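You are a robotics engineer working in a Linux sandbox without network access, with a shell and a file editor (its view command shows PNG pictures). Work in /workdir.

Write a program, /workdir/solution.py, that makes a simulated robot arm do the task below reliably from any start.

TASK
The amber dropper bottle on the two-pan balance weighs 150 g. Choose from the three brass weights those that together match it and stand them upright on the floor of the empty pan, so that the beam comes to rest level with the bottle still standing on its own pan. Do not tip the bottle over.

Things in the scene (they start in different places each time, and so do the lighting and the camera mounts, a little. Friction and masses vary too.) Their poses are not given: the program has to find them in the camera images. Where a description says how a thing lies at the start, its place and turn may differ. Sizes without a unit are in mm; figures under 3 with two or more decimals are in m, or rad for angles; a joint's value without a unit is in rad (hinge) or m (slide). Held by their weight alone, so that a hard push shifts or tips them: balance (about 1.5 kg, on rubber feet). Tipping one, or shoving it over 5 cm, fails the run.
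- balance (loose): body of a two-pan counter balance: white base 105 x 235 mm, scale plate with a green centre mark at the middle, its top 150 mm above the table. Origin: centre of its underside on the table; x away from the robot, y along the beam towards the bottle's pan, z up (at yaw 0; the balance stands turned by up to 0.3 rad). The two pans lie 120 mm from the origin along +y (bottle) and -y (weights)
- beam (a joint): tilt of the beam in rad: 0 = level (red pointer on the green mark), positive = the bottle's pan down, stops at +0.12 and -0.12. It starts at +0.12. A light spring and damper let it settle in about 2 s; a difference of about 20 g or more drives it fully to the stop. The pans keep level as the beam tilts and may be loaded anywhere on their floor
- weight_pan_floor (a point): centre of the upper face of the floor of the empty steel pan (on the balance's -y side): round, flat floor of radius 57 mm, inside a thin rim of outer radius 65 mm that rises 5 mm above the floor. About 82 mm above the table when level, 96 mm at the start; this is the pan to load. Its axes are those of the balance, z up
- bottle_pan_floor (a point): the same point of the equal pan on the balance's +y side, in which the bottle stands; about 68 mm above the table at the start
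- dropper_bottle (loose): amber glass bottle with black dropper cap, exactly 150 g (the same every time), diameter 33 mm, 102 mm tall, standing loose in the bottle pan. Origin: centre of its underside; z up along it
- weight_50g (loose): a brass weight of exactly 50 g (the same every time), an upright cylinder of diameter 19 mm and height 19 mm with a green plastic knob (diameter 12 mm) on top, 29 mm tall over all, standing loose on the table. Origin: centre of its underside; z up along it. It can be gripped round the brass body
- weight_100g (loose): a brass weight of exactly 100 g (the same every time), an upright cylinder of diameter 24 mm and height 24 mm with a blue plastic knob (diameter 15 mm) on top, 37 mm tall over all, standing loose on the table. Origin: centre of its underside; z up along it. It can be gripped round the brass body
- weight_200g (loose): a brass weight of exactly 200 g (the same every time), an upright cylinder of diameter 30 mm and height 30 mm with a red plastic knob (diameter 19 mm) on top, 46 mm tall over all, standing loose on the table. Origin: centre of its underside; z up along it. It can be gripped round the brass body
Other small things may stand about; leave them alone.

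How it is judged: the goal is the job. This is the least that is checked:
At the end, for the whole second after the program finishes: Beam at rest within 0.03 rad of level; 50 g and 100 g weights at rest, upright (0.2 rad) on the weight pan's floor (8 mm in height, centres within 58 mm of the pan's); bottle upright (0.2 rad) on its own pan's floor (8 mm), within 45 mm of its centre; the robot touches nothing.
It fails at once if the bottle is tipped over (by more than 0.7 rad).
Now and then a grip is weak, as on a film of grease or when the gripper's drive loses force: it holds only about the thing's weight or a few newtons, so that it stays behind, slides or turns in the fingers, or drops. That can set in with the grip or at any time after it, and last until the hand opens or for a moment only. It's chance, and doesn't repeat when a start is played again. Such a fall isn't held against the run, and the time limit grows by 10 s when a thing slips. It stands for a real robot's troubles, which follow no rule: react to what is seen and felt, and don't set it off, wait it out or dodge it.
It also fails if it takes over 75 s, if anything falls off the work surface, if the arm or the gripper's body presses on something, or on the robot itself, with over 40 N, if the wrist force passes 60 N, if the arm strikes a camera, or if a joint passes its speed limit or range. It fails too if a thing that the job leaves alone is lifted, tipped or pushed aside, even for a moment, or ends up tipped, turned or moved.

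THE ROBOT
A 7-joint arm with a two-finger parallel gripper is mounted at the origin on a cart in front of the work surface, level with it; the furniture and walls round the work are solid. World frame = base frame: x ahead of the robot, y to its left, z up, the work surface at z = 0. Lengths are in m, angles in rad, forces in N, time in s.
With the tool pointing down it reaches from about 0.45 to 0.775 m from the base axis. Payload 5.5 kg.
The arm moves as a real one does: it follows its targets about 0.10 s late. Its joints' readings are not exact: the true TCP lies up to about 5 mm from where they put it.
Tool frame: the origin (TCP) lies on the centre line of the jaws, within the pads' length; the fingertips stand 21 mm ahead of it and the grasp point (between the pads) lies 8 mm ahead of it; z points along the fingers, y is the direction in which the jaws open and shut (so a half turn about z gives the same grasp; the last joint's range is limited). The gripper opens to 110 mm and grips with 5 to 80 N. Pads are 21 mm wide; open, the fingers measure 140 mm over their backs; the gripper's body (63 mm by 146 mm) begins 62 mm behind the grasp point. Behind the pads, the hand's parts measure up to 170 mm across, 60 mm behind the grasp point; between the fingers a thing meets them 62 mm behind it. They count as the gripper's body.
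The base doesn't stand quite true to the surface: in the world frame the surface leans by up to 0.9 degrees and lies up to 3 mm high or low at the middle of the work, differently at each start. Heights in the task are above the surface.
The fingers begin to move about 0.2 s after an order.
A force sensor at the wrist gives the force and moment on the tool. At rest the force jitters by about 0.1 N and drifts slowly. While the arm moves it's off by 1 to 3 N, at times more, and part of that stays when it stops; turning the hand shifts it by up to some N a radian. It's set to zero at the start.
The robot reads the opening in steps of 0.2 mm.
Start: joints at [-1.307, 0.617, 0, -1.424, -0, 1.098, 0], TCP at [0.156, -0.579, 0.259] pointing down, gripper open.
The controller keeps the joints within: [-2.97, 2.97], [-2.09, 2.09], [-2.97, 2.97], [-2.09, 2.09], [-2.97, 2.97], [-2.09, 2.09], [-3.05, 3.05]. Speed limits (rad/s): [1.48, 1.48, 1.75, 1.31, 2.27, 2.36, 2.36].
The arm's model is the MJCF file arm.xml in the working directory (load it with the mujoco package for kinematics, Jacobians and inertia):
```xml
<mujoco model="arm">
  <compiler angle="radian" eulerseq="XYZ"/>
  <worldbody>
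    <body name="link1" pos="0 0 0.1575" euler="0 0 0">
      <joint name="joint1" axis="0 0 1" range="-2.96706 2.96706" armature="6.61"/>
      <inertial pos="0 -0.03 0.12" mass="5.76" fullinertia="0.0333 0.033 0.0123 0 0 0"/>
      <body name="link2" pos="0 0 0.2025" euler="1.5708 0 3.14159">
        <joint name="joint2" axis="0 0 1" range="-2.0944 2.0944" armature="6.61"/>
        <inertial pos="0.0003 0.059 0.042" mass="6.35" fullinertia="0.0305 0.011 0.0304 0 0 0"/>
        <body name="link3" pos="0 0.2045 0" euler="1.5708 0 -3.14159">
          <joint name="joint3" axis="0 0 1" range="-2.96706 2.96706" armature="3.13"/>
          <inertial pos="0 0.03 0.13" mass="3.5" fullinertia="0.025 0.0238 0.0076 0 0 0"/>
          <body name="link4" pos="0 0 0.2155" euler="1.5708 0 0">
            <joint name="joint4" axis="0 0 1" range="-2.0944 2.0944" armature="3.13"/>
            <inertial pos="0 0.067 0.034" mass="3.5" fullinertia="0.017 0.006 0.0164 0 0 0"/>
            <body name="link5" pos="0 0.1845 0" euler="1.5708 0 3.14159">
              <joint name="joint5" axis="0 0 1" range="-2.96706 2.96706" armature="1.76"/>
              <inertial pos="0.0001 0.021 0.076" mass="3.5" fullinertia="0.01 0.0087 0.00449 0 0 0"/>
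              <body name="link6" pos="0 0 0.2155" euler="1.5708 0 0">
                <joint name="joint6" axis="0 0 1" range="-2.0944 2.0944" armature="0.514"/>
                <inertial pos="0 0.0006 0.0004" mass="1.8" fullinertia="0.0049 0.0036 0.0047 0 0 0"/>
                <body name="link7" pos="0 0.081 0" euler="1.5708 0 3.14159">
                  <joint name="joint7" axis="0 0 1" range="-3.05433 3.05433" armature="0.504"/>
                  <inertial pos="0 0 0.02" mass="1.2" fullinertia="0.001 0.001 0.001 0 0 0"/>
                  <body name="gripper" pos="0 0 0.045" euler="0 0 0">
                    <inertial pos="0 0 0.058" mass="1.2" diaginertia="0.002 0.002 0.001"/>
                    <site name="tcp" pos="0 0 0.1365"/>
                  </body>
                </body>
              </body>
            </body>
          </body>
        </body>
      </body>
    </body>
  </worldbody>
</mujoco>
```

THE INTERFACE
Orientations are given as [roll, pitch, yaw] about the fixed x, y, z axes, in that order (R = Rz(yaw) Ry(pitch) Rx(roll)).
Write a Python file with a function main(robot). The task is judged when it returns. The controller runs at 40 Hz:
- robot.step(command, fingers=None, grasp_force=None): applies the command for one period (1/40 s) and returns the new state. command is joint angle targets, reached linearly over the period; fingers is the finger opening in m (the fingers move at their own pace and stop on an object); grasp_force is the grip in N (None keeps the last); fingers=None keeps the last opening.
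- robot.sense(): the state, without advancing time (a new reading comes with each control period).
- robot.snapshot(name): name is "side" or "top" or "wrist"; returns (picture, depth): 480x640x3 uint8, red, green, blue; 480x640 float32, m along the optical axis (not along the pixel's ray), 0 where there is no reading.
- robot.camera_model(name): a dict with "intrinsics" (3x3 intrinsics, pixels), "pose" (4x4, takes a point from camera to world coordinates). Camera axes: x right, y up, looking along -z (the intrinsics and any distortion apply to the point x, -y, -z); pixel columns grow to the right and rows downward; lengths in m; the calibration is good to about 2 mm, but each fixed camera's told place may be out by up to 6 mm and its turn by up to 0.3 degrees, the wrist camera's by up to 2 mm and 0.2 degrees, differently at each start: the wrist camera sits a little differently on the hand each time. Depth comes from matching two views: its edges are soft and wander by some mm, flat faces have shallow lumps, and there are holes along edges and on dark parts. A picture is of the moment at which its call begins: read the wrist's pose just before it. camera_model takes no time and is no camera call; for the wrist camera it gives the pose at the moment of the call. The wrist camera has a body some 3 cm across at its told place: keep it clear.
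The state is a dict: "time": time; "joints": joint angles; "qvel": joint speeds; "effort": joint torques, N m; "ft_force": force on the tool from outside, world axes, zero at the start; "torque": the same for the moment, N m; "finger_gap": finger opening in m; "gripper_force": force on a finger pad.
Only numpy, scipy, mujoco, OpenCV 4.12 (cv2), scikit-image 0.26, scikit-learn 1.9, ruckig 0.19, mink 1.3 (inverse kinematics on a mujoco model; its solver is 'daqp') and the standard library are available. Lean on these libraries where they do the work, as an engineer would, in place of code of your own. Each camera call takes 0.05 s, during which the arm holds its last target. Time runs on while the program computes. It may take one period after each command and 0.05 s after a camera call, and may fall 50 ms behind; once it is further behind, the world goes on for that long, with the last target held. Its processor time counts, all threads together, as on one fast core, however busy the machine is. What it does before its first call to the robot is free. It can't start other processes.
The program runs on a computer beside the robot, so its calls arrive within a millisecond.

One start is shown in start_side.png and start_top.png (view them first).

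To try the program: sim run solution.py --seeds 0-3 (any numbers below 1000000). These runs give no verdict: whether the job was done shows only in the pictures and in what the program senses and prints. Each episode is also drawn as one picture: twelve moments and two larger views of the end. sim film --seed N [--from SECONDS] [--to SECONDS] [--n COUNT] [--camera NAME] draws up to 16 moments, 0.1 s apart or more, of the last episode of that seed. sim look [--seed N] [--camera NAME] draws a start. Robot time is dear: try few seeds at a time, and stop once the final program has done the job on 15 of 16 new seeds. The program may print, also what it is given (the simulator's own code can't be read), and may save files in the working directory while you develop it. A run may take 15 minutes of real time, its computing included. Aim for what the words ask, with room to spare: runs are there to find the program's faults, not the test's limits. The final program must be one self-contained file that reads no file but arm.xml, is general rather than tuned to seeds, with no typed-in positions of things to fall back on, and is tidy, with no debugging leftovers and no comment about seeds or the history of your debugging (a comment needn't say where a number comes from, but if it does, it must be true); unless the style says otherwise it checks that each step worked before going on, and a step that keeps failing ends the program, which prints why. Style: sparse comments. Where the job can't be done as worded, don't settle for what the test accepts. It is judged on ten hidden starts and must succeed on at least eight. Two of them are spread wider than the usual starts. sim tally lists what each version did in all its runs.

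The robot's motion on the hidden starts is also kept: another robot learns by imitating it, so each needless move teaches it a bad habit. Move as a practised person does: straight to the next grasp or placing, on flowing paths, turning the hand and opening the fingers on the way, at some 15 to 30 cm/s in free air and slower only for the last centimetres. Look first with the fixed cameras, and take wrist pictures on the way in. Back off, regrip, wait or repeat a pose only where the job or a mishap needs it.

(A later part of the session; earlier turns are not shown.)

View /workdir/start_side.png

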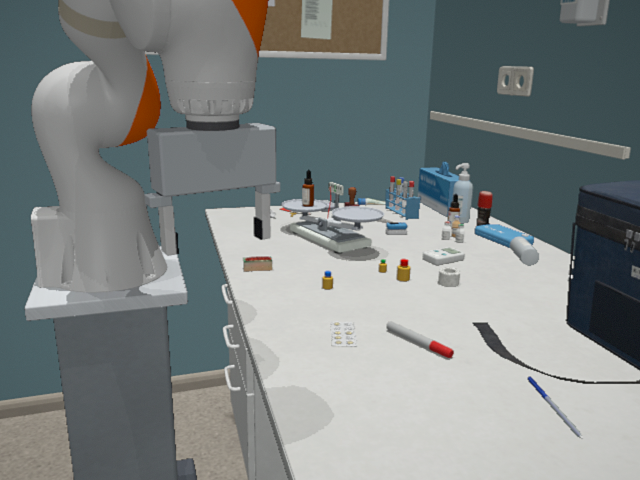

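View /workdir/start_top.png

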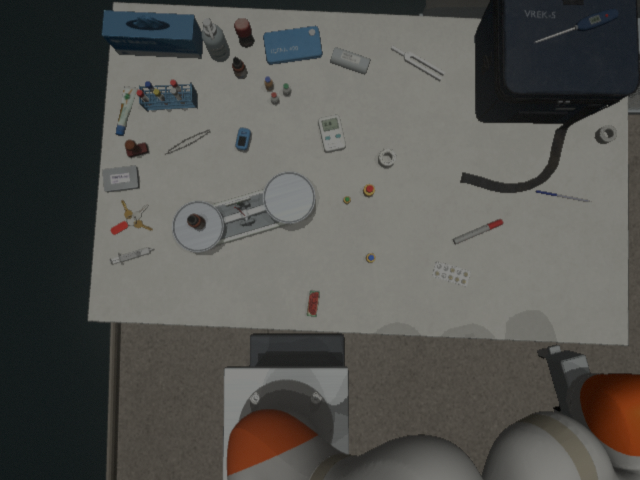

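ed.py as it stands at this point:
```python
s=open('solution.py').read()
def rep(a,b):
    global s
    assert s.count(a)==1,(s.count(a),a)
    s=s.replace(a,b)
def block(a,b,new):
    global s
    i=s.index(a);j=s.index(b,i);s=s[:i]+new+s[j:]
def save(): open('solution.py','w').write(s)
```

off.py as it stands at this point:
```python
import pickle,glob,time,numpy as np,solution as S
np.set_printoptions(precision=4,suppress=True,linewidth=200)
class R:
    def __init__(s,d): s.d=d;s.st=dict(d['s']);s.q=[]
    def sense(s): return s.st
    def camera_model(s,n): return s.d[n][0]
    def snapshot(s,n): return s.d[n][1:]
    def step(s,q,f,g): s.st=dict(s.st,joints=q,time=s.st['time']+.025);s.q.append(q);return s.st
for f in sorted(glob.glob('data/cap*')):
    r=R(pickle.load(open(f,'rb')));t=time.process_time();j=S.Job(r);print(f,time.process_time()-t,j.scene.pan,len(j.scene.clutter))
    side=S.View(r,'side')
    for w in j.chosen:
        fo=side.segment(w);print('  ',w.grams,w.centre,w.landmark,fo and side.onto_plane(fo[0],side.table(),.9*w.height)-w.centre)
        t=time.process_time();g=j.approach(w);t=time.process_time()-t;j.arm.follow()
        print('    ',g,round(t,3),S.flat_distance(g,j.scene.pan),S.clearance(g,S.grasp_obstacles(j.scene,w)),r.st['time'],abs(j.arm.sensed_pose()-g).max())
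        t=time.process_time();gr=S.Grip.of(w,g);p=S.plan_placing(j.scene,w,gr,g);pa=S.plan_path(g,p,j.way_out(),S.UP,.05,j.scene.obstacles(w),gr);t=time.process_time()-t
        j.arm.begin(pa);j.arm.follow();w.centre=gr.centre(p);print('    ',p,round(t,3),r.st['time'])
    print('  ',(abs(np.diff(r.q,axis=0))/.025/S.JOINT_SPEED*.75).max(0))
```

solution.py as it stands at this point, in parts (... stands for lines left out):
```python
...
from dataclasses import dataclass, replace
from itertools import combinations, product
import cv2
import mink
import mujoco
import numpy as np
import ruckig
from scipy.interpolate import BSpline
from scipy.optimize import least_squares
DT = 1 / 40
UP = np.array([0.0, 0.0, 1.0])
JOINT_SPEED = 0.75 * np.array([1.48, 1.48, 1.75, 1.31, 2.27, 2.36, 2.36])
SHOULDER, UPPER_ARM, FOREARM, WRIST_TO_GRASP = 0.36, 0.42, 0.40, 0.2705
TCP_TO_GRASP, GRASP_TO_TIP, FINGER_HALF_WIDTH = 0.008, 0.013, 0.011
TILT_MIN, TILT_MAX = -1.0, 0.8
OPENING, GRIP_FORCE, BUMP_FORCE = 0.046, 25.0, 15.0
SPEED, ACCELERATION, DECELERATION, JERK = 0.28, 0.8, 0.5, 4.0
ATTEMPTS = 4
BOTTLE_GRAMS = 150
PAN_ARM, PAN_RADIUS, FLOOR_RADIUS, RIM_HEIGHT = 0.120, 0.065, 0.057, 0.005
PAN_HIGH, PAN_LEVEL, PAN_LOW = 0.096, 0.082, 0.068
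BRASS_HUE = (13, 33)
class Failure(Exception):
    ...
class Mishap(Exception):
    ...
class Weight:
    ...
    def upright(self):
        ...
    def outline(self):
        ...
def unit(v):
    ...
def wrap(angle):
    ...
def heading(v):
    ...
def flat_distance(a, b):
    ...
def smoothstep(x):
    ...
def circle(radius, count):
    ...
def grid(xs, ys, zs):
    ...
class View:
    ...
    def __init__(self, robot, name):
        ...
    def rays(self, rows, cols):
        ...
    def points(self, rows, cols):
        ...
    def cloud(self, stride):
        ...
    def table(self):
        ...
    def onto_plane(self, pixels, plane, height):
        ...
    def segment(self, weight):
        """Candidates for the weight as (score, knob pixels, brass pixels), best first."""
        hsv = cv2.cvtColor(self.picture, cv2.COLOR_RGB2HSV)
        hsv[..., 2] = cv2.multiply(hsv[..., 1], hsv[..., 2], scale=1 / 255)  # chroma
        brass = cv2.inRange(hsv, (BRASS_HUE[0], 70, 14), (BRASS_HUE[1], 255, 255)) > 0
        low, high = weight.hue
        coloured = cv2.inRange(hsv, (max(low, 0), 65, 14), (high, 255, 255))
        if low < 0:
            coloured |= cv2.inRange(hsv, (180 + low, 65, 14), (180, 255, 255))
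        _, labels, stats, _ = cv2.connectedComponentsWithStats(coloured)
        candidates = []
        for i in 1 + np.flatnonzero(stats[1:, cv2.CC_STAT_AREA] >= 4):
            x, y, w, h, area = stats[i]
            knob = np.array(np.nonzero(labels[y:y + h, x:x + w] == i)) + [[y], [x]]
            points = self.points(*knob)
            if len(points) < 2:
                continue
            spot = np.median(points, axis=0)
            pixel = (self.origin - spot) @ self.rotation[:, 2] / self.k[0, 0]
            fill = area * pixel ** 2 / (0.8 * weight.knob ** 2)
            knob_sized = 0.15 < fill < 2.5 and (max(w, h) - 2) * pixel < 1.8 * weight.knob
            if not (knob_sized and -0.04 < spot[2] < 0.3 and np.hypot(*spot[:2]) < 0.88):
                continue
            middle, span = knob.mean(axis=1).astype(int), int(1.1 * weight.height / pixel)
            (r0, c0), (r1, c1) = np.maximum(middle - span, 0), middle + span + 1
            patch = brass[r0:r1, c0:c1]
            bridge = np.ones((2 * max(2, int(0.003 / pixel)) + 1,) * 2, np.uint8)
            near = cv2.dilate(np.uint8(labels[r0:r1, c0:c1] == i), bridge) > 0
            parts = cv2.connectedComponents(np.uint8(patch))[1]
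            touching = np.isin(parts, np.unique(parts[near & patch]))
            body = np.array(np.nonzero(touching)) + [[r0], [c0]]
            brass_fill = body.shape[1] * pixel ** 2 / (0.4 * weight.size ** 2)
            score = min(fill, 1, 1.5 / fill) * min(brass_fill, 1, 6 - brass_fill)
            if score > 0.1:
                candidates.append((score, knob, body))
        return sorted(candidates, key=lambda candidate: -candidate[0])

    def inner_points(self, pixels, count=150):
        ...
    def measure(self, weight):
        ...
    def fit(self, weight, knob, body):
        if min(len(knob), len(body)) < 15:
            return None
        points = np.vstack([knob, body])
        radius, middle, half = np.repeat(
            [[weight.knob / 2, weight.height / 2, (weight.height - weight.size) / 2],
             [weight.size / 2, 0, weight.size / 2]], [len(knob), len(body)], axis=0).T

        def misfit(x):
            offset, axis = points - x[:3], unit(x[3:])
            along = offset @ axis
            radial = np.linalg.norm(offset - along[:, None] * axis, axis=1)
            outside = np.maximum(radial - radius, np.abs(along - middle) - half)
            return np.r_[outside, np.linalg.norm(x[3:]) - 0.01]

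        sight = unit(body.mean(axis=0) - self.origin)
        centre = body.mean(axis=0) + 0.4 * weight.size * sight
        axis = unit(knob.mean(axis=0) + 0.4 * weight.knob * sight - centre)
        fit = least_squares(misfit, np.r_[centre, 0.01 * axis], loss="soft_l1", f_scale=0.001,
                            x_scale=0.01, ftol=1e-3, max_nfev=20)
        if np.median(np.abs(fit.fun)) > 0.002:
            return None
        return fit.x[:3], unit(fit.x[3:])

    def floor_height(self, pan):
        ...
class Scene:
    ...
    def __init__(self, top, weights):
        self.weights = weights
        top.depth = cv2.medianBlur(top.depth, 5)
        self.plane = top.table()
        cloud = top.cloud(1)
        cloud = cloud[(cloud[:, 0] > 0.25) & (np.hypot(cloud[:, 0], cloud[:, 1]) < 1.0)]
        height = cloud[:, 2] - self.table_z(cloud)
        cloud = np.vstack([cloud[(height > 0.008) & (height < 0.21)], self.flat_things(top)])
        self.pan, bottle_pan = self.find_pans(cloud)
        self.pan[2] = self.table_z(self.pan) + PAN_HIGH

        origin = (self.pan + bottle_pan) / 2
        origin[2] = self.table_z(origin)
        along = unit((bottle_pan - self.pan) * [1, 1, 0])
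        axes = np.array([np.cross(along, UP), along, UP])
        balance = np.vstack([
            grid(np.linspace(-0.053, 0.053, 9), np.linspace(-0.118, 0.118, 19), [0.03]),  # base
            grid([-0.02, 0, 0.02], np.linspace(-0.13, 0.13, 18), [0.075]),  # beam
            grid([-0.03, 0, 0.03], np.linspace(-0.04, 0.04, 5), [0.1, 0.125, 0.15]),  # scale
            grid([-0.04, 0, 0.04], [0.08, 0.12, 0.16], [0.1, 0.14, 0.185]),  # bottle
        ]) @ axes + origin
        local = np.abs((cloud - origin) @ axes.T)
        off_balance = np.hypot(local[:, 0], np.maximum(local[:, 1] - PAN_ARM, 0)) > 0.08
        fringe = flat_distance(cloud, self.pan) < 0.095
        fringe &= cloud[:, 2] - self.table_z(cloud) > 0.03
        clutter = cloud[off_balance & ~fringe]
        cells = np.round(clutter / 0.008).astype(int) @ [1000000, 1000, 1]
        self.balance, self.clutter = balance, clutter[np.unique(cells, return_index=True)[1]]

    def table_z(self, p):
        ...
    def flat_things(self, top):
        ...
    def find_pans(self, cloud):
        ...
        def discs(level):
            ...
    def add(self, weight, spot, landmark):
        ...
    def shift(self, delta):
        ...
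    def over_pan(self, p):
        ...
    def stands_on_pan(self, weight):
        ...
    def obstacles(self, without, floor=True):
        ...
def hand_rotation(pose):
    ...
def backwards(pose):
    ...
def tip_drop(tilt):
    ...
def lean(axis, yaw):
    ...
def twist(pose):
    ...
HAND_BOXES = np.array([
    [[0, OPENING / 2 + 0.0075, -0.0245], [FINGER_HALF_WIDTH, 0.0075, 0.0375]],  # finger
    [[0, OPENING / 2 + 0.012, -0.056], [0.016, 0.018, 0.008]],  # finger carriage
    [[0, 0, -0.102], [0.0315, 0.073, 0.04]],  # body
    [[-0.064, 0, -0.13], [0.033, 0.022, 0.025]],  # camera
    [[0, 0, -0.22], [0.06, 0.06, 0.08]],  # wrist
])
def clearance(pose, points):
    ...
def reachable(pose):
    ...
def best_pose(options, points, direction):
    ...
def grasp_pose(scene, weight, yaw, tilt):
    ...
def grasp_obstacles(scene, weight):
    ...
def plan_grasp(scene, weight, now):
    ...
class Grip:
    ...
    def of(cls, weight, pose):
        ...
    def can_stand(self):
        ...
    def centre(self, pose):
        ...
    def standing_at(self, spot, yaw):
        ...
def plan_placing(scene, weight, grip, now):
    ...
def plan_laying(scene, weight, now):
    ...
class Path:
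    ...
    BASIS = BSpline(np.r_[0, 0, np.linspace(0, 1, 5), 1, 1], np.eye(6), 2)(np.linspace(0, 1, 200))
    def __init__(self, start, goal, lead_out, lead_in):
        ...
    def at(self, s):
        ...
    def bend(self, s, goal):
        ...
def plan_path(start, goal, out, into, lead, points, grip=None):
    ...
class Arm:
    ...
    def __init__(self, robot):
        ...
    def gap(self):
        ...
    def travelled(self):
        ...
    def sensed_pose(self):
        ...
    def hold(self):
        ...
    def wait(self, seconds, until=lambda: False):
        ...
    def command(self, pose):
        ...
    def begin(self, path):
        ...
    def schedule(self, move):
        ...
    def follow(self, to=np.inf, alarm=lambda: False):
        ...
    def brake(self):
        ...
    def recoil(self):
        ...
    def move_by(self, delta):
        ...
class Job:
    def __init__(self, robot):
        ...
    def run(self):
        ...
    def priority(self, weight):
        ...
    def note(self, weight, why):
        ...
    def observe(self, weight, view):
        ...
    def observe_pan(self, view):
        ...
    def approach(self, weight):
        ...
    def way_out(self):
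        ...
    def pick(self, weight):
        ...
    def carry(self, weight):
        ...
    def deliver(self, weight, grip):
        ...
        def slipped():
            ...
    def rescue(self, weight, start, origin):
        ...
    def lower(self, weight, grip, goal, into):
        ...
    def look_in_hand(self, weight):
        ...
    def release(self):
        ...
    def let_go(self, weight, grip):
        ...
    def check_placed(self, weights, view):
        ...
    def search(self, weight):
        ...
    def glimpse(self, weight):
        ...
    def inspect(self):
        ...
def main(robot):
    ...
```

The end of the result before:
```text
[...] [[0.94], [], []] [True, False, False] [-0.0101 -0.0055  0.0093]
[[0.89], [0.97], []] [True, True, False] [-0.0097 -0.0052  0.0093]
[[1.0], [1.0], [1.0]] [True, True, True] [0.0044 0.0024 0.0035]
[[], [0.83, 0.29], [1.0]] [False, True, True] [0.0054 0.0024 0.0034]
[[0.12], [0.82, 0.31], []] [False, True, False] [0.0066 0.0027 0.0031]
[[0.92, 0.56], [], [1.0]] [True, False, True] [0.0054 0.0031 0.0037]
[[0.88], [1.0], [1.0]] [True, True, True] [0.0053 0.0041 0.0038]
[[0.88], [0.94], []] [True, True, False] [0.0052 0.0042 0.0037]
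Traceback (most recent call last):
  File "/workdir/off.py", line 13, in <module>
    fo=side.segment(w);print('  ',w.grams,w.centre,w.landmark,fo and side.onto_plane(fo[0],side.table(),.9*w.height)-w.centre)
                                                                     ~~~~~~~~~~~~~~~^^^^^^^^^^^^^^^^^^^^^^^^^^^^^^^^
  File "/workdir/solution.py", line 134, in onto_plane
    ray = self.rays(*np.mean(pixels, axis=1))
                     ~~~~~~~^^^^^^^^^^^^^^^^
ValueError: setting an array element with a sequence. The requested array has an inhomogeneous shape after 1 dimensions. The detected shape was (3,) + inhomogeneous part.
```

```bash
cd /workdir; python - <<'E'
from ed import *
rep("min(brass_fill, 1, 6 - brass_fill)","min(brass_fill, 1)")
rep("""        if min(len(knob), len(body)) < 15:
            return None
""","""        if len(knob) < 15:
            return None
        body = body[np.linalg.norm(body - np.median(knob, axis=0), axis=1) < 1.05 * weight.height]
        if len(body) < 15:
            return None
""")
save()
E
sed -i 's/fo\[0\],side/fo[0][1],side/' off.py; python off.py | cut -c1-130; cat solution.py tail.py > dev.py; sim run dev.py --seeds 38;  sim run dev.py --seeds 23; sim run dev.py --seeds 11
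```

```text
data/cap_79425866.pkl 0.3813091690000001 [0.6207 0.0554 0.0996] 3569
   50 [ 0.5464 -0.1853  0.0135] True [-0.0005 -0.0009  0.0183]
     [ 0.5464 -0.1853  0.0243 -0.327   0.    ] 0.041 0.25194860139200537 0.03 3.1749999999999927 1.3102682626583585e-13
     [ 0.6427  0.0554  0.1193 -0.0652  0.    ] 0.084 5.125000000000005
   100 [ 0.3416 -0.4051  0.0177] True [-0.0003 -0.0003  0.0221]
     [ 0.3416 -0.4051  0.0278 -0.8468  0.    ] 0.029 0.538428096725929 0.017600057172199802 8.200000000000049 6.319474775958531e-1
     [ 0.6097  0.0744  0.1212 -1.1086  0.    ] 0.103 11.12500000000009
   [0.3784 0.3497 0.     0.4169 0.0002 0.1907 0.3129]
data/cap_80100958.pkl 0.36621572599999985 [ 0.6027 -0.1059  0.099 ] 3384
   50 [ 0.3482 -0.3709  0.006 ] True [-0.0077  0.0001  0.0177]
     [ 0.3482 -0.3709  0.0167 -0.817   0.    ] 0.074 0.3674630797815777 0.026115406302336712 2.224999999999996 3.6268815797117473e
     [ 0.5917 -0.0868  0.1187 -1.0788  0.    ] 0.089 4.5749999999999975
   100 [ 0.5251 -0.1512  0.0135] True [-0.0076 -0.0006  0.0214]
     [ 0.5251 -0.1512  0.0249  0.3573 -0.4   ] 0.087 0.08985846788300675 0.020996367518248425 7.6000000000000405 1.683153616482968
     [ 0.6247 -0.1059  0.1219  0.0955 -0.4   ] 0.084 9.575000000000069
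   [0.3605 0.4569 0.0007 0.5191 0.5226 0.3513 0.7478]
data/cap_85324159.pkl 0.3511867510000002 [ 0.6453 -0.0481  0.0908] 3605
   50 [ 0.6383 -0.2981  0.001 ] True [-0.0026  0.0006  0.0254]
     [ 0.6383 -0.2981  0.0117 -0.4369  0.    ] 0.079 0.25013663095038546 0.03 3.1749999999999927 1.2835091063619355e-10
     [ 0.6262 -0.0371  0.1106 -0.4369  0.    ] 0.086 5.125000000000005
   100 [ 0.4656 -0.3448  0.0031] True [-0.0033 -0.0028  0.0297]
     [ 0.4656 -0.3448  0.0132 -1.0153  0.    ] 0.026 0.3469461989576595 0.03 7.500000000000039 1.0240130592987837e-10
     [ 0.6563 -0.0671  0.1125 -1.0153  0.    ] 0.093 9.70000000000007
   [0.316  0.3485 0.     0.3485 0.0002 0.1742 0.1982]
data/cap_88033242.pkl 0.32239381200000006 [0.5607 0.0413 0.0913] 3437
   50 [ 0.5047 -0.3093  0.0063] True [ 0.0007 -0.0105  0.0243]
     [ 0.5047 -0.3093  0.017  -0.5499  0.    ] 0.068 0.35504490175393166 0.03 2.774999999999994 1.0621226013737071e-10
     [ 0.5416  0.0523  0.1111 -0.5499  0.    ] 0.082 5.050000000000004
   100 [ 0.5628 -0.3476  0.0081] True [-0.0006 -0.0126  0.0289]
     [ 0.5628 -0.3476  0.0183 -1.1993  0.    ] 0.025 0.38881928573802216 0.03 7.6000000000000405 4.007628823925353e-11
     [ 0.5717  0.0222  0.113  -1.1993  0.    ] 0.086 9.900000000000073
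   [0.3525 0.3435 0.     0.3283 0.0002 0.1751 0.221 ]
data/cap_88252102.pkl 0.3171464100000003 [0.497  0.0372 0.1026] 3529
   50 [ 0.5325 -0.22    0.0131] True [-0.0032  0.0034  0.0144]
     [ 0.5325 -0.22    0.0238 -0.3919  0.    ] 0.078 0.25964925056923693 0.03 3.049999999999993 1.400309951975654e-13
     [ 0.4779  0.0482  0.1223 -0.3919  0.    ] 0.084 5.050000000000004
   100 [ 0.3329 -0.4062  0.0125] True [-0.0033  0.0011  0.0178]
     [ 0.3329 -0.4062  0.0227 -1.3766  0.    ] 0.026 0.4728047866599649 0.020065634985098058 7.900000000000045 9.459100169806334e-
     [ 0.508   0.0181  0.1242 -1.1148  0.    ] 0.09 10.525000000000082
   [0.4039 0.3745 0.     0.3104 0.0002 0.1714 0.2329]
data/cap_88608610.pkl 0.3129803529999995 [0.6152 0.0943 0.0971] 3454
   50 [ 0.4392 -0.309   0.0118] True [ 0.0068 -0.0123  0.0121]
     [ 0.4392 -0.309   0.0226 -0.6131  0.    ] 0.093 0.44002841433534406 0.020410705809666627 2.5999999999999948 6.878602936256312
     [ 0.5961  0.1053  0.1168 -0.6131  0.    ] 0.085 5.150000000000006
   100 [ 0.5934 -0.1967  0.0126] True [ 0.0058 -0.0168  0.0165]
     [ 0.5934 -0.1967  0.0227 -1.1081  0.    ] 0.024 0.2918544777741373 0.03 7.375000000000037 2.2609783438553723e-11
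     [ 0.6262  0.0752  0.1187 -1.1081  0.    ] 0.087 9.375000000000066
   [0.3622 0.3352 0.     0.3214 0.0002 0.1742 0.2271]
data/cap_89236425.pkl 0.33599776899999956 [ 0.4932 -0.1446  0.0989] 3463
   50 [ 0.4213 -0.1607  0.0124] True [-0.0078 -0.0066  0.0154]
     [ 0.4213 -0.1607  0.0245  0.8573 -0.7   ] 0.206 0.07366032834308615 0.015336097205643405 3.8749999999999902 1.876054867011589
     [ 0.4822 -0.1637  0.12    1.1191 -0.7   ] 0.053 5.47500000000001
   100 [ 0.4791 -0.2361  0.0142] True [-0.0071 -0.0073  0.0196]
     [ 0.4791 -0.2361  0.0244  0.4649 -0.8   ] 0.113 0.0925481804727059 0.0176751188152474 7.100000000000033 9.514183885173111e-11
     [ 0.4822 -0.1637  0.1207  0.9885 -0.8   ] 0.081 9.200000000000063
   [0.3973 0.3631 0.0002 0.5727 0.6648 0.2763 0.7407]
data/cap_89352475.pkl 0.29079483800000006 [ 0.4364 -0.0263  0.0943] 3800
   50 [ 0.4854 -0.2594  0.0083] True [0.002  0.0041 0.0106]
     [ 0.4854 -0.2594  0.019  -0.4908  0.    ] 0.066 0.2381850742162976 0.03 2.849999999999994 4.941913975102506e-12
     [ 0.4555 -0.0373  0.1141 -0.4908  0.    ] 0.065 4.674999999999999
   100 [ 0.5195 -0.328   0.0111] True [0.0003 0.0018 0.0153]
     [ 0.5195 -0.328   0.0212 -0.9723  0.    ] 0.022 0.3129569337004226 0.03 6.87500000000003 7.294892562814513e-14
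     [ 0.4254 -0.0072  0.116  -0.9723  0.    ] 0.077 9.200000000000063
   [0.3927 0.3873 0.     0.4427 0.0002 0.2383 0.2463]
seed 38: ran (12.82 s, 0.05 s of it while the program computed)
  peaks (forces smoothed over 0.04 s; joint_speed as a share of its limit): {'wrist_N': 4.99, 'joint_speed': 0.64}
  printed:
    0.10 plan_grasp [40ms] (100, array([ 0.4952, -0.2369,  0.0243,  0.95  , -0.1   ]), 'pan dist', np.float64(0.11138559093566701), 'room', np.float64(0.017464880746259973))
    0.15 plan_path [8ms] 0.7121801794773152
    2.67 measure [15ms] (100, (array([ 0.4887, -0.2414,  0.0164]), array([-0.0512,  0.0082,  0.9987])))
    2.67 shift [1ms] (array([-0.0066, -0.0045,  0.0028]), 'pan', array([ 0.5255, -0.1363,  0.0998]))
    3.38 plan_placing [70ms] (array([ 0.5365, -0.1173,  0.122 ,  0.95  , -0.1   ]), Grip(offset=array([0.0011, 0.    , 0.0106]), tilt=np.float64(-0.09999999999999998), size=0.024))
    3.38 plan_path [8ms] 0.2976142809936376
    4.78 floor_height [7ms] 0.10076267683691612
    4.78 measure [13ms] (100, (array([ 0.5246, -0.1467,  0.1614]), array([-0.0076, -0.0125,  0.9999])))
    4.78 look_in_hand [33ms] Grip(offset=array([0.0006, 0.    , 0.0105]), tilt=np.float64(-0.08538655196491365), size=0.024)
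    5.55 plan_grasp [120ms] (50, array([ 0.6061, -0.1954,  0.0262, -0.7174,  0.1   ]), 'pan dist', np.float64(0.09996018101124769), 'room', np.float64(0.006975283385379979))
    5.55 plan_path [9ms] 0.4383806898624628
    5.92 measure [9ms] (100, (array([ 0.5368, -0.117 ,  0.1124]), array([-0.0228,  0.009 ,  0.9997])))
    5.92 floor_height [2ms] 0.10101962626705331
    7.15 measure [16ms] (50, (array([ 0.6066, -0.1986,  0.0157]), array([-0.0429,  0.0289,  0.9987])))
    7.15 shift [1ms] (array([ 0.0005, -0.0033,  0.0008]), 'pan', array([ 0.526 , -0.1396,  0.1018]))
    7.85 plan_placing [54ms] (array([ 0.537 , -0.1586,  0.1222, -0.9792,  0.1   ]), Grip(offset=array([-0.0011,  0.    ,  0.0113]), tilt=np.float64(0.10000000000000009), size=0.019))
    7.85 plan_path [4ms] 0.23388515928544107
    9.05 floor_height [5ms] 0.10154273855296732
    9.05 measure [12ms] (50, (array([ 0.5639, -0.1746,  0.1471]), array([-0.0341, -0.    ,  0.9994])))
    9.05 look_in_hand [29ms] Grip(offset=array([-0.001 ,  0.    ,  0.0113]), tilt=np.float64(0.12027114715298584), size=0.019)
    11.07 floor_height [5ms] 0.08650737656375407
    11.30 floor_height [5ms] 0.08653934082473824
    11.53 floor_height [5ms] 0.08655723809991972
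    11.53 measure [12ms] (50, (array([ 0.5358, -0.1603,  0.0962]), array([-0.008 ,  0.0449,  0.999 ])))
    11.53 floor_height [2ms] 0.08655723809991972
    11.53 measure [10ms] (100, (array([ 0.5357, -0.119 ,  0.0978]), array([-0.0269,  0.0202,  0.9994])))
    11.53 floor_height [2ms] 0.08655723809991972
    Done: the weights are on the pan and the beam rests at +0.002 rad.
    rec 361583
seed 38 drawn, picture: /workdir/pics/film_11_38.png
1 run
seed 23: ran (13.8 s)
  peaks (forces smoothed over 0.04 s; joint_speed as a share of its limit): {'wrist_N': 4.96, 'joint_speed': 0.36}
  printed:
    0.10 plan_grasp [30ms] (50, array([ 0.4355, -0.29  ,  0.0174, -1.6347,  0.    ]), 'pan dist', np.float64(0.36469112475255827), 'room', np.float64(0.019418799016082292))
    0.10 plan_path [7ms] 0.5062453604445946
    1.90 measure [12ms] (50, (array([ 0.4323, -0.2888,  0.0166]), array([-0.0372,  0.0745,  0.9965])))
    1.90 shift [1ms] (array([-0.0032,  0.0012,  0.0099]), 'pan', array([0.593 , 0.0385, 0.1015]))
    2.60 plan_placing [57ms] (array([ 0.593 ,  0.0605,  0.1212, -1.6347,  0.    ]), Grip(offset=array([0.    , 0.    , 0.0107]), tilt=np.float64(0.0), size=0.019))
    2.60 plan_path [7ms] 0.47854779339163467
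    4.67 floor_height [4ms] 0.10302297466876487
    4.67 measure [14ms] (50, (array([0.5751, 0.0206, 0.1546]), array([0.0003, 0.009 , 1.    ])))
    4.67 look_in_hand [34ms] Grip(offset=array([-0.  ,  0.  ,  0.01]), tilt=np.float64(0.009072079986414128), size=0.019)
    5.47 plan_grasp [15ms] (100, array([ 0.5415, -0.3435,  0.0303, -2.3018,  0.    ]), 'pan dist', np.float64(0.385489694107689), 'room', np.float64(0.03))
    5.47 plan_path [9ms] 0.5117915896161478
    5.85 measure [12ms] (50, (array([0.5929, 0.0603, 0.1125]), array([0.0079, 0.0175, 0.9998])))
    5.85 floor_height [2ms] 0.10333509587285025
    7.33 measure [9ms] (100, (array([ 0.5416, -0.3429,  0.0207]), array([0.0469, 0.0273, 0.9985])))
    7.33 shift [1ms] (array([0.0001, 0.0006, 0.0004]), 'pan', array([0.5931, 0.0391, 0.1038]))
    8.03 plan_placing [75ms] (array([ 0.5741,  0.0281,  0.1254, -2.5636,  0.    ]), Grip(offset=array([0.    , 0.    , 0.0101]), tilt=np.float64(0.0), size=0.024))
    8.03 plan_path [9ms] 0.4707558155238292
    10.07 floor_height [5ms] 0.1027305859599025
    10.07 measure [11ms] (100, (array([ 0.5708, -0.0144,  0.1592]), array([0.0173, 0.0224, 0.9996])))
    10.07 look_in_hand [27ms] Grip(offset=array([ 0.0002, -0.    ,  0.0096]), tilt=np.float64(0.027195095575876883), size=0.024)
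    12.05 floor_height [3ms] 0.0880310500524655
    12.28 floor_height [6ms] 0.08820576153042081
    12.50 floor_height [5ms] 0.08816768822056265
    12.50 measure [7ms] (50, (array([0.5907, 0.0601, 0.0973]), array([0.0459, 0.0314, 0.9984])))
    12.50 floor_height [2ms] 0.08816768822056265
    12.50 measure [11ms] (100, (array([0.5737, 0.027 , 0.0997]), array([-0.0028,  0.041 ,  0.9992])))
    12.50 floor_height [3ms] 0.08816768822056265
    Done: the weights are on the pan and the beam rests at +0.003 rad.
    rec 367204
seed 23 drawn, picture: /workdir/pics/film_12_23.png
1 run
seed 11: ran (12.55 s)
  peaks (forces smoothed over 0.04 s; joint_speed as a share of its limit): {'wrist_N': 4.96, 'joint_speed': 0.41}
  printed:
    0.10 plan_grasp [19ms] (100, array([ 0.4089, -0.346 ,  0.0196, -1.0514,  0.    ]), 'pan dist', np.float64(0.40879915615922036), 'room', np.float64(0.01923277465790703))
    0.10 plan_path [9ms] 0.45054944234567507
    1.70 measure [14ms] (100, (array([ 0.413 , -0.3466,  0.0115]), array([0.042 , 0.088 , 0.9952])))
    1.70 shift [0ms] (array([ 0.0041, -0.0006,  0.002 ]), 'pan', array([0.4786, 0.0569, 0.0935]))
    2.40 plan_placing [84ms] (array([ 0.4676,  0.0759,  0.1151, -1.0514,  0.    ]), Grip(offset=array([0.    , 0.    , 0.0101]), tilt=np.float64(0.0), size=0.024))
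    2.40 plan_path [9ms] 0.5193643589878467
    4.60 floor_height [4ms] 0.09506955202970321
    4.60 measure [14ms] (100, (array([0.4626, 0.0328, 0.1492]), array([0.002 , 0.0234, 0.9997])))
    4.60 look_in_hand [36ms] Grip(offset=array([-0.0008, -0.    ,  0.0096]), tilt=np.float64(0.019208949464120037), size=0.024)
    5.35 plan_grasp [14ms] (50, array([ 0.525 , -0.147 ,  0.0189, -1.4853,  0.    ]), 'pan dist', np.float64(0.20909599121744388), 'room', np.float64(0.03))
    5.35 plan_path [5ms] 0.3437586728073148
    5.72 measure [9ms] (100, (array([0.4675, 0.0749, 0.1065]), array([-0.0039,  0.0259,  0.9997])))
    5.72 floor_height [2ms] 0.09529151345032023
    6.60 measure [11ms] (50, (array([ 0.5279, -0.148 ,  0.0095]), array([-0.0079,  0.036 ,  0.9993])))
    6.60 shift [0ms] (array([ 0.0029, -0.001 ,  0.0013]), 'pan', array([0.4815, 0.0559, 0.0966]))
    7.30 plan_placing [68ms] (array([ 0.4815,  0.0339,  0.1163, -1.4853,  0.    ]), Grip(offset=array([0.    , 0.    , 0.0107]), tilt=np.float64(0.0), size=0.019))
    7.30 plan_path [4ms] 0.30629763465259835
    8.80 floor_height [5ms] 0.09529161074737381
    8.80 measure [7ms] (50, (array([0.4898, 0.0012, 0.148 ]), array([0.0227, 0.0151, 0.9996])))
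    8.80 look_in_hand [22ms] Grip(offset=array([ 0.0002, -0.    ,  0.0107]), tilt=np.float64(0.013162779866764911), size=0.019)
    10.80 floor_height [3ms] 0.08069105189595141
    11.03 floor_height [4ms] 0.08073090845778286
    11.25 floor_height [5ms] 0.08069616199741268
    11.25 measure [11ms] (50, (array([0.4799, 0.0325, 0.0902]), array([-0.0237,  0.0554,  0.9982])))
    11.25 floor_height [3ms] 0.08069616199741268
    11.25 measure [13ms] (100, (array([0.4657, 0.0734, 0.0919]), array([-0.0158,  0.0262,  0.9995])))
    11.25 floor_height [3ms] 0.08069616199741268
    Done: the weights are on the pan and the beam rests at -0.000 rad.
    rec 360602
seed 11 drawn, picture: /workdir/pics/film_13_11.png
1 run
```

```bash
cd /workdir; python an.py 361583; python - <<'E'
import pickle,numpy as np,solution as S
np.set_printoptions(precision=0,suppress=True)
log,pics=pickle.load(open('data/run_361583.pkl','rb'))
class R:
    def sense(s): return pics[0][4]
    def camera_model(s,n): return pics[n=='side'][1]
    def snapshot(s,n): return pics[n=='side'][2:4]
j=S.Job(R());sc=j.scene;w=j.chosen[0];print(w.centre*1000,sc.pan*1000)
c=sc.clutter;c=c[S.flat_distance(c,sc.pan)<.14];print(np.c_[c-w.centre,S.flat_distance(c,sc.pan),c[:,2]-sc.table_z(c)]*1000)
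E
```

View /workdir/pics/an.png

```text
[ 613. -191.   12.] [ 532. -132.   97.]
[[-114.  -21.   -9.   87.    2.]
 [ -99.  -28.   -8.   89.    2.]
 [ -96.  -29.   -8.   89.    2.]
 [ -45.  -15.   -2.   82.    8.]
 [ -38.  -10.    2.   81.   12.]
 [ -32.   -7.   -1.   82.    9.]
 [ -26.   -5.   -8.   84.    2.]
 [ -30.   -5.    2.   82.   12.]
 [ -22.    1.    3.   83.   12.]
 [  -6.   21.   -1.   84.    9.]
 [  -6.   24.    4.   82.   13.]
 [  -4.   29.    3.   82.   13.]
 [  -2.   42.    7.   81.   17.]
 [  -2.   76.    6.   81.   16.]
 [  -1.   78.   -0.   82.   10.]]
```

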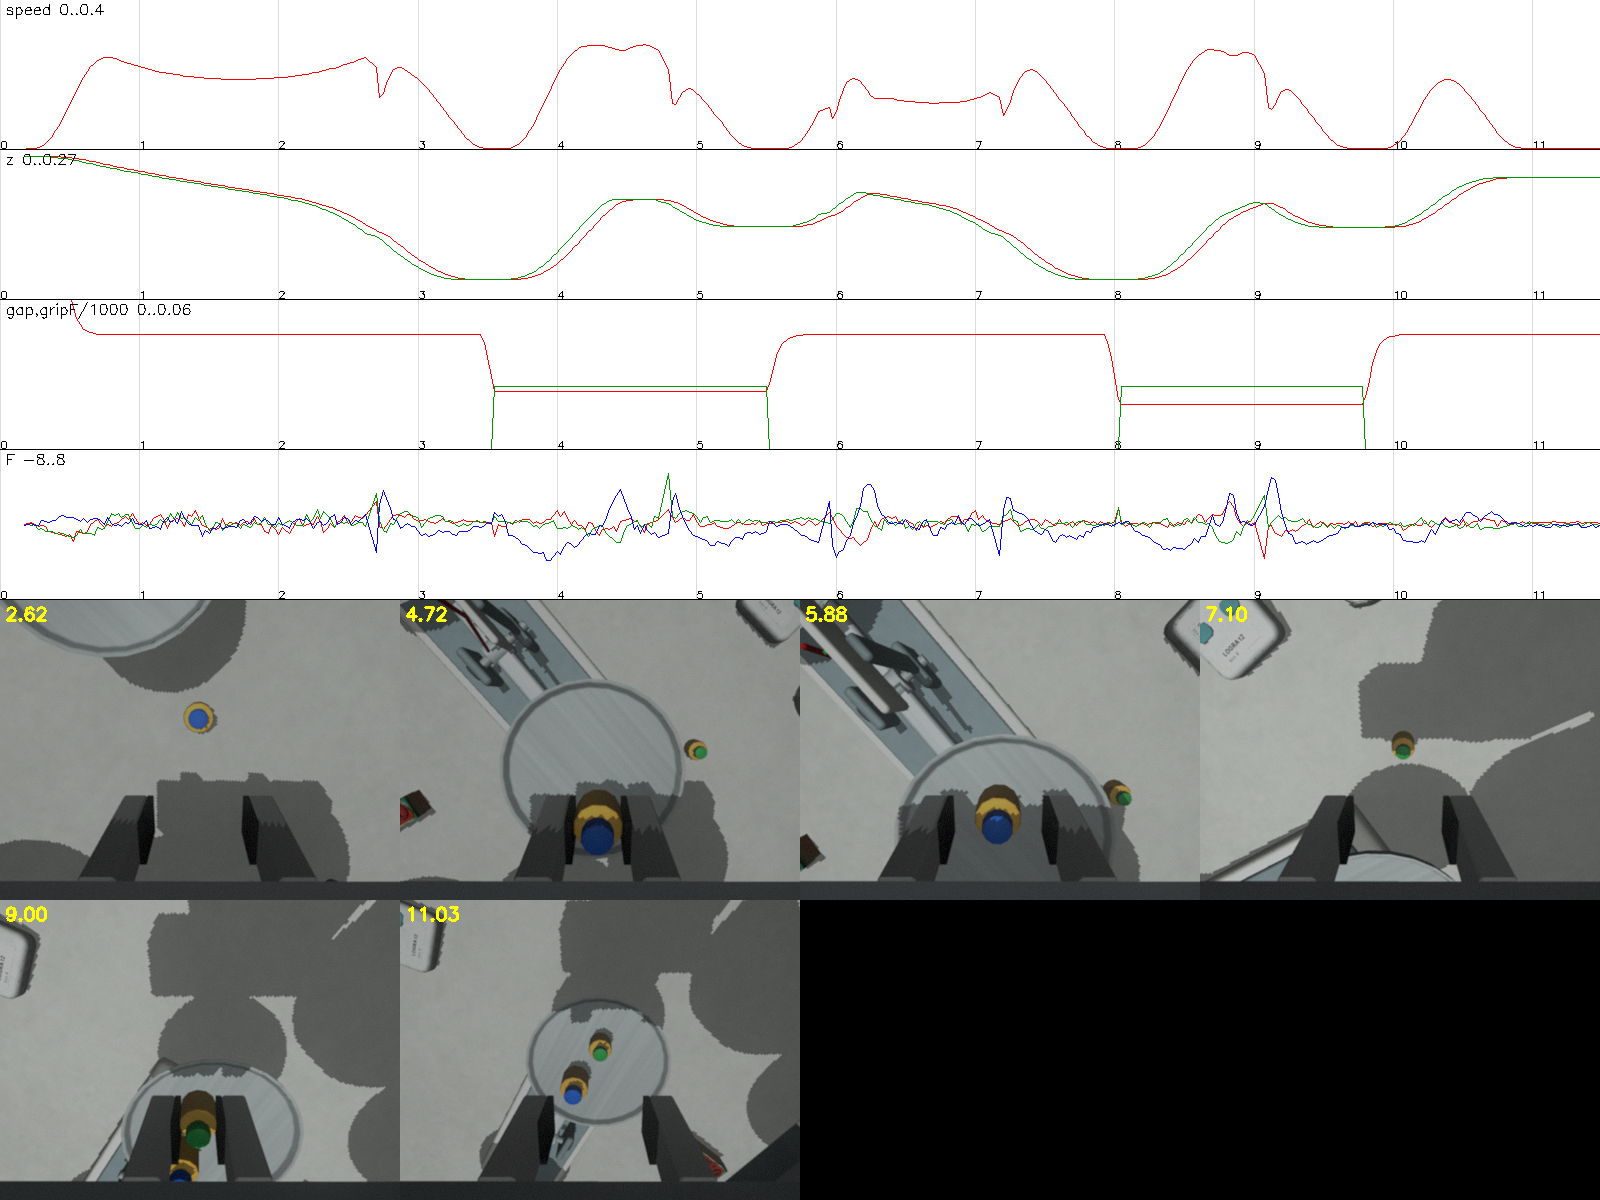

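```bash
cd /workdir; python - <<'E'
from ed import *
rep("""        fringe = flat_distance(cloud, self.pan) < 0.095
        fringe &= cloud[:, 2] - self.table_z(cloud) > 0.03
""","""        # Soft depth edges hang a fringe of false points from the pan's rim.
        rays = cloud - top.origin
        at_pan_height = top.origin + rays * (self.pan[2] - top.origin[2]) / rays[:, 2:]
        fringe = flat_distance(at_pan_height, self.pan) < PAN_RADIUS + 0.014
""")
save()
E
cat > inj.sh <<'E'
cat solution.py tail.py > devf.py
cat >> devf.py <<F
def FAULT(s,f,g):
    st=s.r.sense()
    if not hasattr(s,'t0') and st['gripper_force']>10: s.t0=st['time']
    if hasattr(s,'t0') and $2<=st['time']-s.t0<$2+$3:
        s.g0=getattr(s,'g0',st['finger_gap']);return s.g0+.004,g
    return f,g
F
sim run devf.py --seeds $1 | grep -v -e floor_height -e plan_path | sed 's/array//g;s/np.float64//g' | cut -c1-190
E
bash inj.sh 1 0.0 0.3; bash inj.sh 3 0.8 0.15; bash inj.sh 5 1.1 0.12
```

```text
seed 1: ran (16.5 s)
  peaks (forces smoothed over 0.04 s; joint_speed as a share of its limit): {'wrist_N': 6.33, 'joint_speed': 0.35}
  printed:
    0.10 plan_grasp [16ms] (50, ([ 0.4392, -0.309 ,  0.0226, -0.6131,  0.    ]), 'pan dist', (0.43981812378998364), 'room', (0.020409931551796448))
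    1.90 measure [11ms] (50, (([ 0.4417, -0.3176,  0.0124]), ([0.0049, 0.0855, 0.9963])))
    1.90 shift [1ms] (([ 0.0024, -0.0086,  0.0005]), 'pan', ([0.6175, 0.0855, 0.0976]))
    2.60 plan_placing [76ms] (([ 0.5984,  0.0965,  0.1173, -0.6131,  0.    ]), Grip(offset=([0.    , 0.    , 0.0107]), tilt=(0.0), size=0.019))
    50 g weight: it slipped out of the fingers
    4.12 measure [10ms] (50, (([ 0.4436, -0.317 ,  0.0128]), ([-0.0265,  0.0049,  0.9996])))
    4.30 measure [9ms] (50, (([ 0.4436, -0.3173,  0.0129]), ([-0.0148,  0.0287,  0.9995])))
    4.30 plan_grasp [9ms] (50, ([ 0.4436, -0.3173,  0.0236, -0.6939,  0.    ]), 'pan dist', (0.4387190964966016), 'room', (0.02050643281770084))
    4.92 measure [16ms] (50, (([ 0.4431, -0.3172,  0.0126]), ([0.0096, 0.1004, 0.9949])))
    5.62 plan_placing [73ms] (([ 0.6065,  0.1046,  0.1173, -0.9557,  0.    ]), Grip(offset=([0.    , 0.    , 0.0107]), tilt=(0.0), size=0.019))
    7.95 measure [7ms] (50, (([0.5929, 0.065 , 0.1509]), ([0.0114, 0.0227, 0.9997])))
    7.95 look_in_hand [18ms] Grip(offset=([-0.0005,  0.    ,  0.0105]), tilt=(0.011622198479981825), size=0.019)
    8.72 plan_grasp [13ms] (100, ([ 0.5958, -0.2054,  0.0232, -1.4583,  0.    ]), 'pan dist', (0.291687073986735), 'room', (0.03))
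    9.10 measure [16ms] (50, (([0.6078, 0.105 , 0.1076]), ([0.0212, 0.0309, 0.9993])))
    10.38 measure [24ms] (100, (([ 0.5982, -0.2077,  0.0133]), ([-0.0098,  0.0644,  0.9979])))
    10.38 shift [1ms] (([ 0.0024, -0.0024,  0.0002]), 'pan', ([0.6198, 0.0831, 0.0984]))
    11.07 plan_placing [75ms] (([ 0.6198,  0.0611,  0.12  , -1.4583,  0.    ]), Grip(offset=([0.    , 0.    , 0.0101]), tilt=(0.0), size=0.024))
    12.78 measure [8ms] (100, (([0.6186, 0.024 , 0.1533]), ([0.0067, 0.0232, 0.9997])))
    12.78 look_in_hand [20ms] Grip(offset=([0.0003, 0.    , 0.01  ]), tilt=(0.022364985509510184), size=0.024)
    15.20 measure [7ms] (50, (([0.6067, 0.1035, 0.0928]), ([-0.0138,  0.0087,  0.9999])))
    15.20 measure [7ms] (100, (([0.621 , 0.0603, 0.0948]), ([0.0181, 0.037 , 0.9992])))
    Done: the weights are on the pan and the beam rests at +0.002 rad.
    rec 408459
seed 1 drawn, picture: /workdir/pics/film_14_1.png
1 run
seed 3: ran (23.39 s, 0.07 s of it while the program computed)
  peaks (forces smoothed over 0.04 s; joint_speed as a share of its limit): {'wrist_N': 15.8, 'joint_speed': 0.67}
  printed:
    0.10 plan_grasp [9ms] (100, ([ 0.5195, -0.328 ,  0.0212, -0.5633,  0.    ]), 'pan dist', (0.31330547903309197), 'room', (0.03))
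    2.08 measure [10ms] (100, (([ 0.518 , -0.3256,  0.0131]), ([-0.03  ,  0.0364,  0.9989])))
    2.08 shift [1ms] (([-0.0015,  0.0024,  0.002 ]), 'pan', ([ 0.4343, -0.0237,  0.0963]))
    2.77 plan_placing [42ms] (([ 0.4533, -0.0347,  0.1179, -0.5633,  0.    ]), Grip(offset=([0.    , 0.    , 0.0101]), tilt=(0.0), size=0.024))
    100 g weight: it slipped out of the fingers
    4.97 measure [13ms] (100, (([ 0.4615, -0.1691,  0.0128]), ([-0.9191,  0.3938, -0.0113])))
    5.12 measure [10ms] (100, (([ 0.4614, -0.1688,  0.0128]), ([-0.9227,  0.3855, -0.0047])))
    5.12 plan_grasp [4ms] (100, ([ 0.4614, -0.1688,  0.0187, -0.3958,  0.2   ]), 'pan dist', (0.147567289416933), 'room', (0.01747116473096867))
    5.95 measure [13ms] (100, (([ 0.4612, -0.1691,  0.0125]), ([-0.9274,  0.3741, -0.0035])))
    8.80 measure [12ms] (100, (([ 0.5112, -0.1685,  0.0133]), ([-0.6433, -0.7656, -0.0017])))
    8.95 measure [11ms] (100, (([ 0.5113, -0.1685,  0.0132]), ([-0.6504, -0.7596,  0.0061])))
    8.95 plan_grasp [3ms] (100, ([ 0.5113, -0.1685,  0.0212,  0.8627, -0.8   ]), 'pan dist', (0.16400287206165934), 'room', (0.017443087281266596))
    10.70 measure [16ms] (100, (([ 0.5105, -0.1672,  0.0143]), ([-0.6379, -0.7701, -0.0073])))
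    11.40 plan_placing [43ms] (([ 0.4224, -0.016 ,  0.1143, -0.43  ,  0.7708]), Grip(offset=([0.0057, 0.    , 0.0055]), tilt=(0.7707963267948965), size=0.024))
    14.78 measure [11ms] (100, (([ 0.4188, -0.039 ,  0.1566]), ([-0.0879,  0.0211,  0.9959])))
    14.78 look_in_hand [27ms] Grip(offset=([0.0059, 0.    , 0.0049]), tilt=(0.7777624315848649), size=0.024)
    15.53 plan_grasp [12ms] (50, ([ 0.4839, -0.257 ,  0.0209, -0.8803,  0.    ]), 'pan dist', (0.23849485948576782), 'room', (0.03))
    15.90 measure [17ms] (100, (([ 0.4155, -0.0136,  0.1079]), ([-0.0175, -0.0115,  0.9998])))
    17.27 measure [17ms] (50, (([ 0.4847, -0.257 ,  0.0103]), ([-0.0343, -0.0061,  0.9994])))
    17.27 shift [1ms] (([0.0008, 0.    , 0.0001]), 'pan', ([ 0.4351, -0.0237,  0.0969]))
    17.98 plan_placing [39ms] (([ 0.4541, -0.0347,  0.1166, -0.6185,  0.    ]), Grip(offset=([0.    , 0.    , 0.0107]), tilt=(0.0), size=0.019))
    19.57 measure [7ms] (50, (([ 0.4597, -0.0694,  0.1491]), ([-0.0116,  0.0021,  0.9999])))
    19.57 look_in_hand [19ms] Grip(offset=([-0.0004,  0.    ,  0.0105]), tilt=(0.010362931909293804), size=0.019)
    22.02 measure [10ms] (50, (([ 0.454 , -0.0361,  0.0928]), ([-0.01  ,  0.047 ,  0.9988])))
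    22.02 measure [10ms] (100, (([ 0.4144, -0.0147,  0.0944]), ([-0.0171, -0.0098,  0.9998])))
    Done: the weights are on the pan and the beam rests at -0.001 rad.
    rec 371652
seed 3 drawn, picture: /workdir/pics/film_15_3.png
1 run
seed 5: ran (21.07 s, 0.15 s of it while the program computed)
  peaks (forces smoothed over 0.04 s; joint_speed as a share of its limit): {'wrist_N': 4.88, 'joint_speed': 0.73}
  printed:
    0.10 plan_grasp [14ms] (100, ([ 0.4656, -0.3448,  0.0132, -0.6375,  0.    ]), 'pan dist', (0.34683142303168984), 'room', (0.03))
    1.90 measure [12ms] (100, (([ 0.4659, -0.3481,  0.0093]), ([-0.021 ,  0.0198,  0.9996])))
    1.90 shift [1ms] (([ 0.0004, -0.0033,  0.0062]), 'pan', ([ 0.6452, -0.0513,  0.097 ]))
    2.60 plan_placing [75ms] (([ 0.6643, -0.0623,  0.1186, -0.6375,  0.    ]), Grip(offset=([0.    , 0.    , 0.0101]), tilt=(0.0), size=0.024))
    100 g weight: it slipped out of the fingers
    5.03 measure [9ms] (100, (([ 0.5773, -0.1804,  0.0124]), ([-0.7126, -0.7015, -0.0053])))
    5.17 measure [8ms] (100, (([ 0.5775, -0.1804,  0.0125]), ([-0.7295, -0.6838, -0.0135])))
    5.17 plan_grasp [2ms] (100, ([ 0.5775, -0.1804,  0.0202,  0.7531, -0.9   ]), 'pan dist', (0.14580420638350786), 'room', (0.03))
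    7.85 measure [11ms] (100, (([ 0.5794, -0.1739,  0.0142]), ([-0.723 , -0.6907, -0.0121])))
    8.55 plan_placing [59ms] (([ 0.6328, -0.0443,  0.115 , -0.5465,  0.6708]), Grip(offset=([0.006 , 0.    , 0.0048]), tilt=(0.6707963267948965), size=0.024))
    12.47 measure [10ms] (100, (([ 0.615 , -0.0591,  0.1577]), ([-0.0017,  0.0264,  0.9996])))
    12.47 look_in_hand [27ms] Grip(offset=([ 0.0063, -0.    ,  0.0036]), tilt=(0.624156108834834), size=0.024)
    13.22 plan_grasp [12ms] (50, ([ 0.6386, -0.3014,  0.0179, -0.9176,  0.    ]), 'pan dist', (0.25023149050626586), 'room', (0.03))
    13.60 measure [13ms] (100, (([ 0.6266, -0.0408,  0.1096]), ([ 0.0062, -0.0122,  0.9999])))
    14.93 measure [14ms] (50, (([ 0.6387, -0.3025,  0.0084]), ([-0.0288,  0.0366,  0.9989])))
    14.93 shift [1ms] (([ 0.0001, -0.0011,  0.0013]), 'pan', ([ 0.6453, -0.0524,  0.0991]))
    15.68 plan_placing [101ms] (([ 0.6563, -0.0714,  0.1189, -0.9176,  0.    ]), Grip(offset=([0.    , 0.    , 0.0107]), tilt=(0.0), size=0.019))
    17.21 measure [10ms] (50, (([ 0.6532, -0.1119,  0.1512]), ([-0.007 ,  0.0031,  1.    ])))
    17.21 look_in_hand [26ms] Grip(offset=([ 0.0001, -0.    ,  0.0104]), tilt=(0.006601743713144079), size=0.019)
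    19.68 measure [10ms] (50, (([ 0.6553, -0.0724,  0.0933]), ([0.0345, 0.0499, 0.9982])))
    19.68 measure [7ms] (100, (([ 0.6259, -0.0442,  0.0958]), ([-0.0178,  0.0198,  0.9996])))
    Done: the weights are on the pan and the beam rests at +0.002 rad.
    rec 368179
seed 5 drawn, picture: /workdir/pics/film_16_5.png
1 run
```

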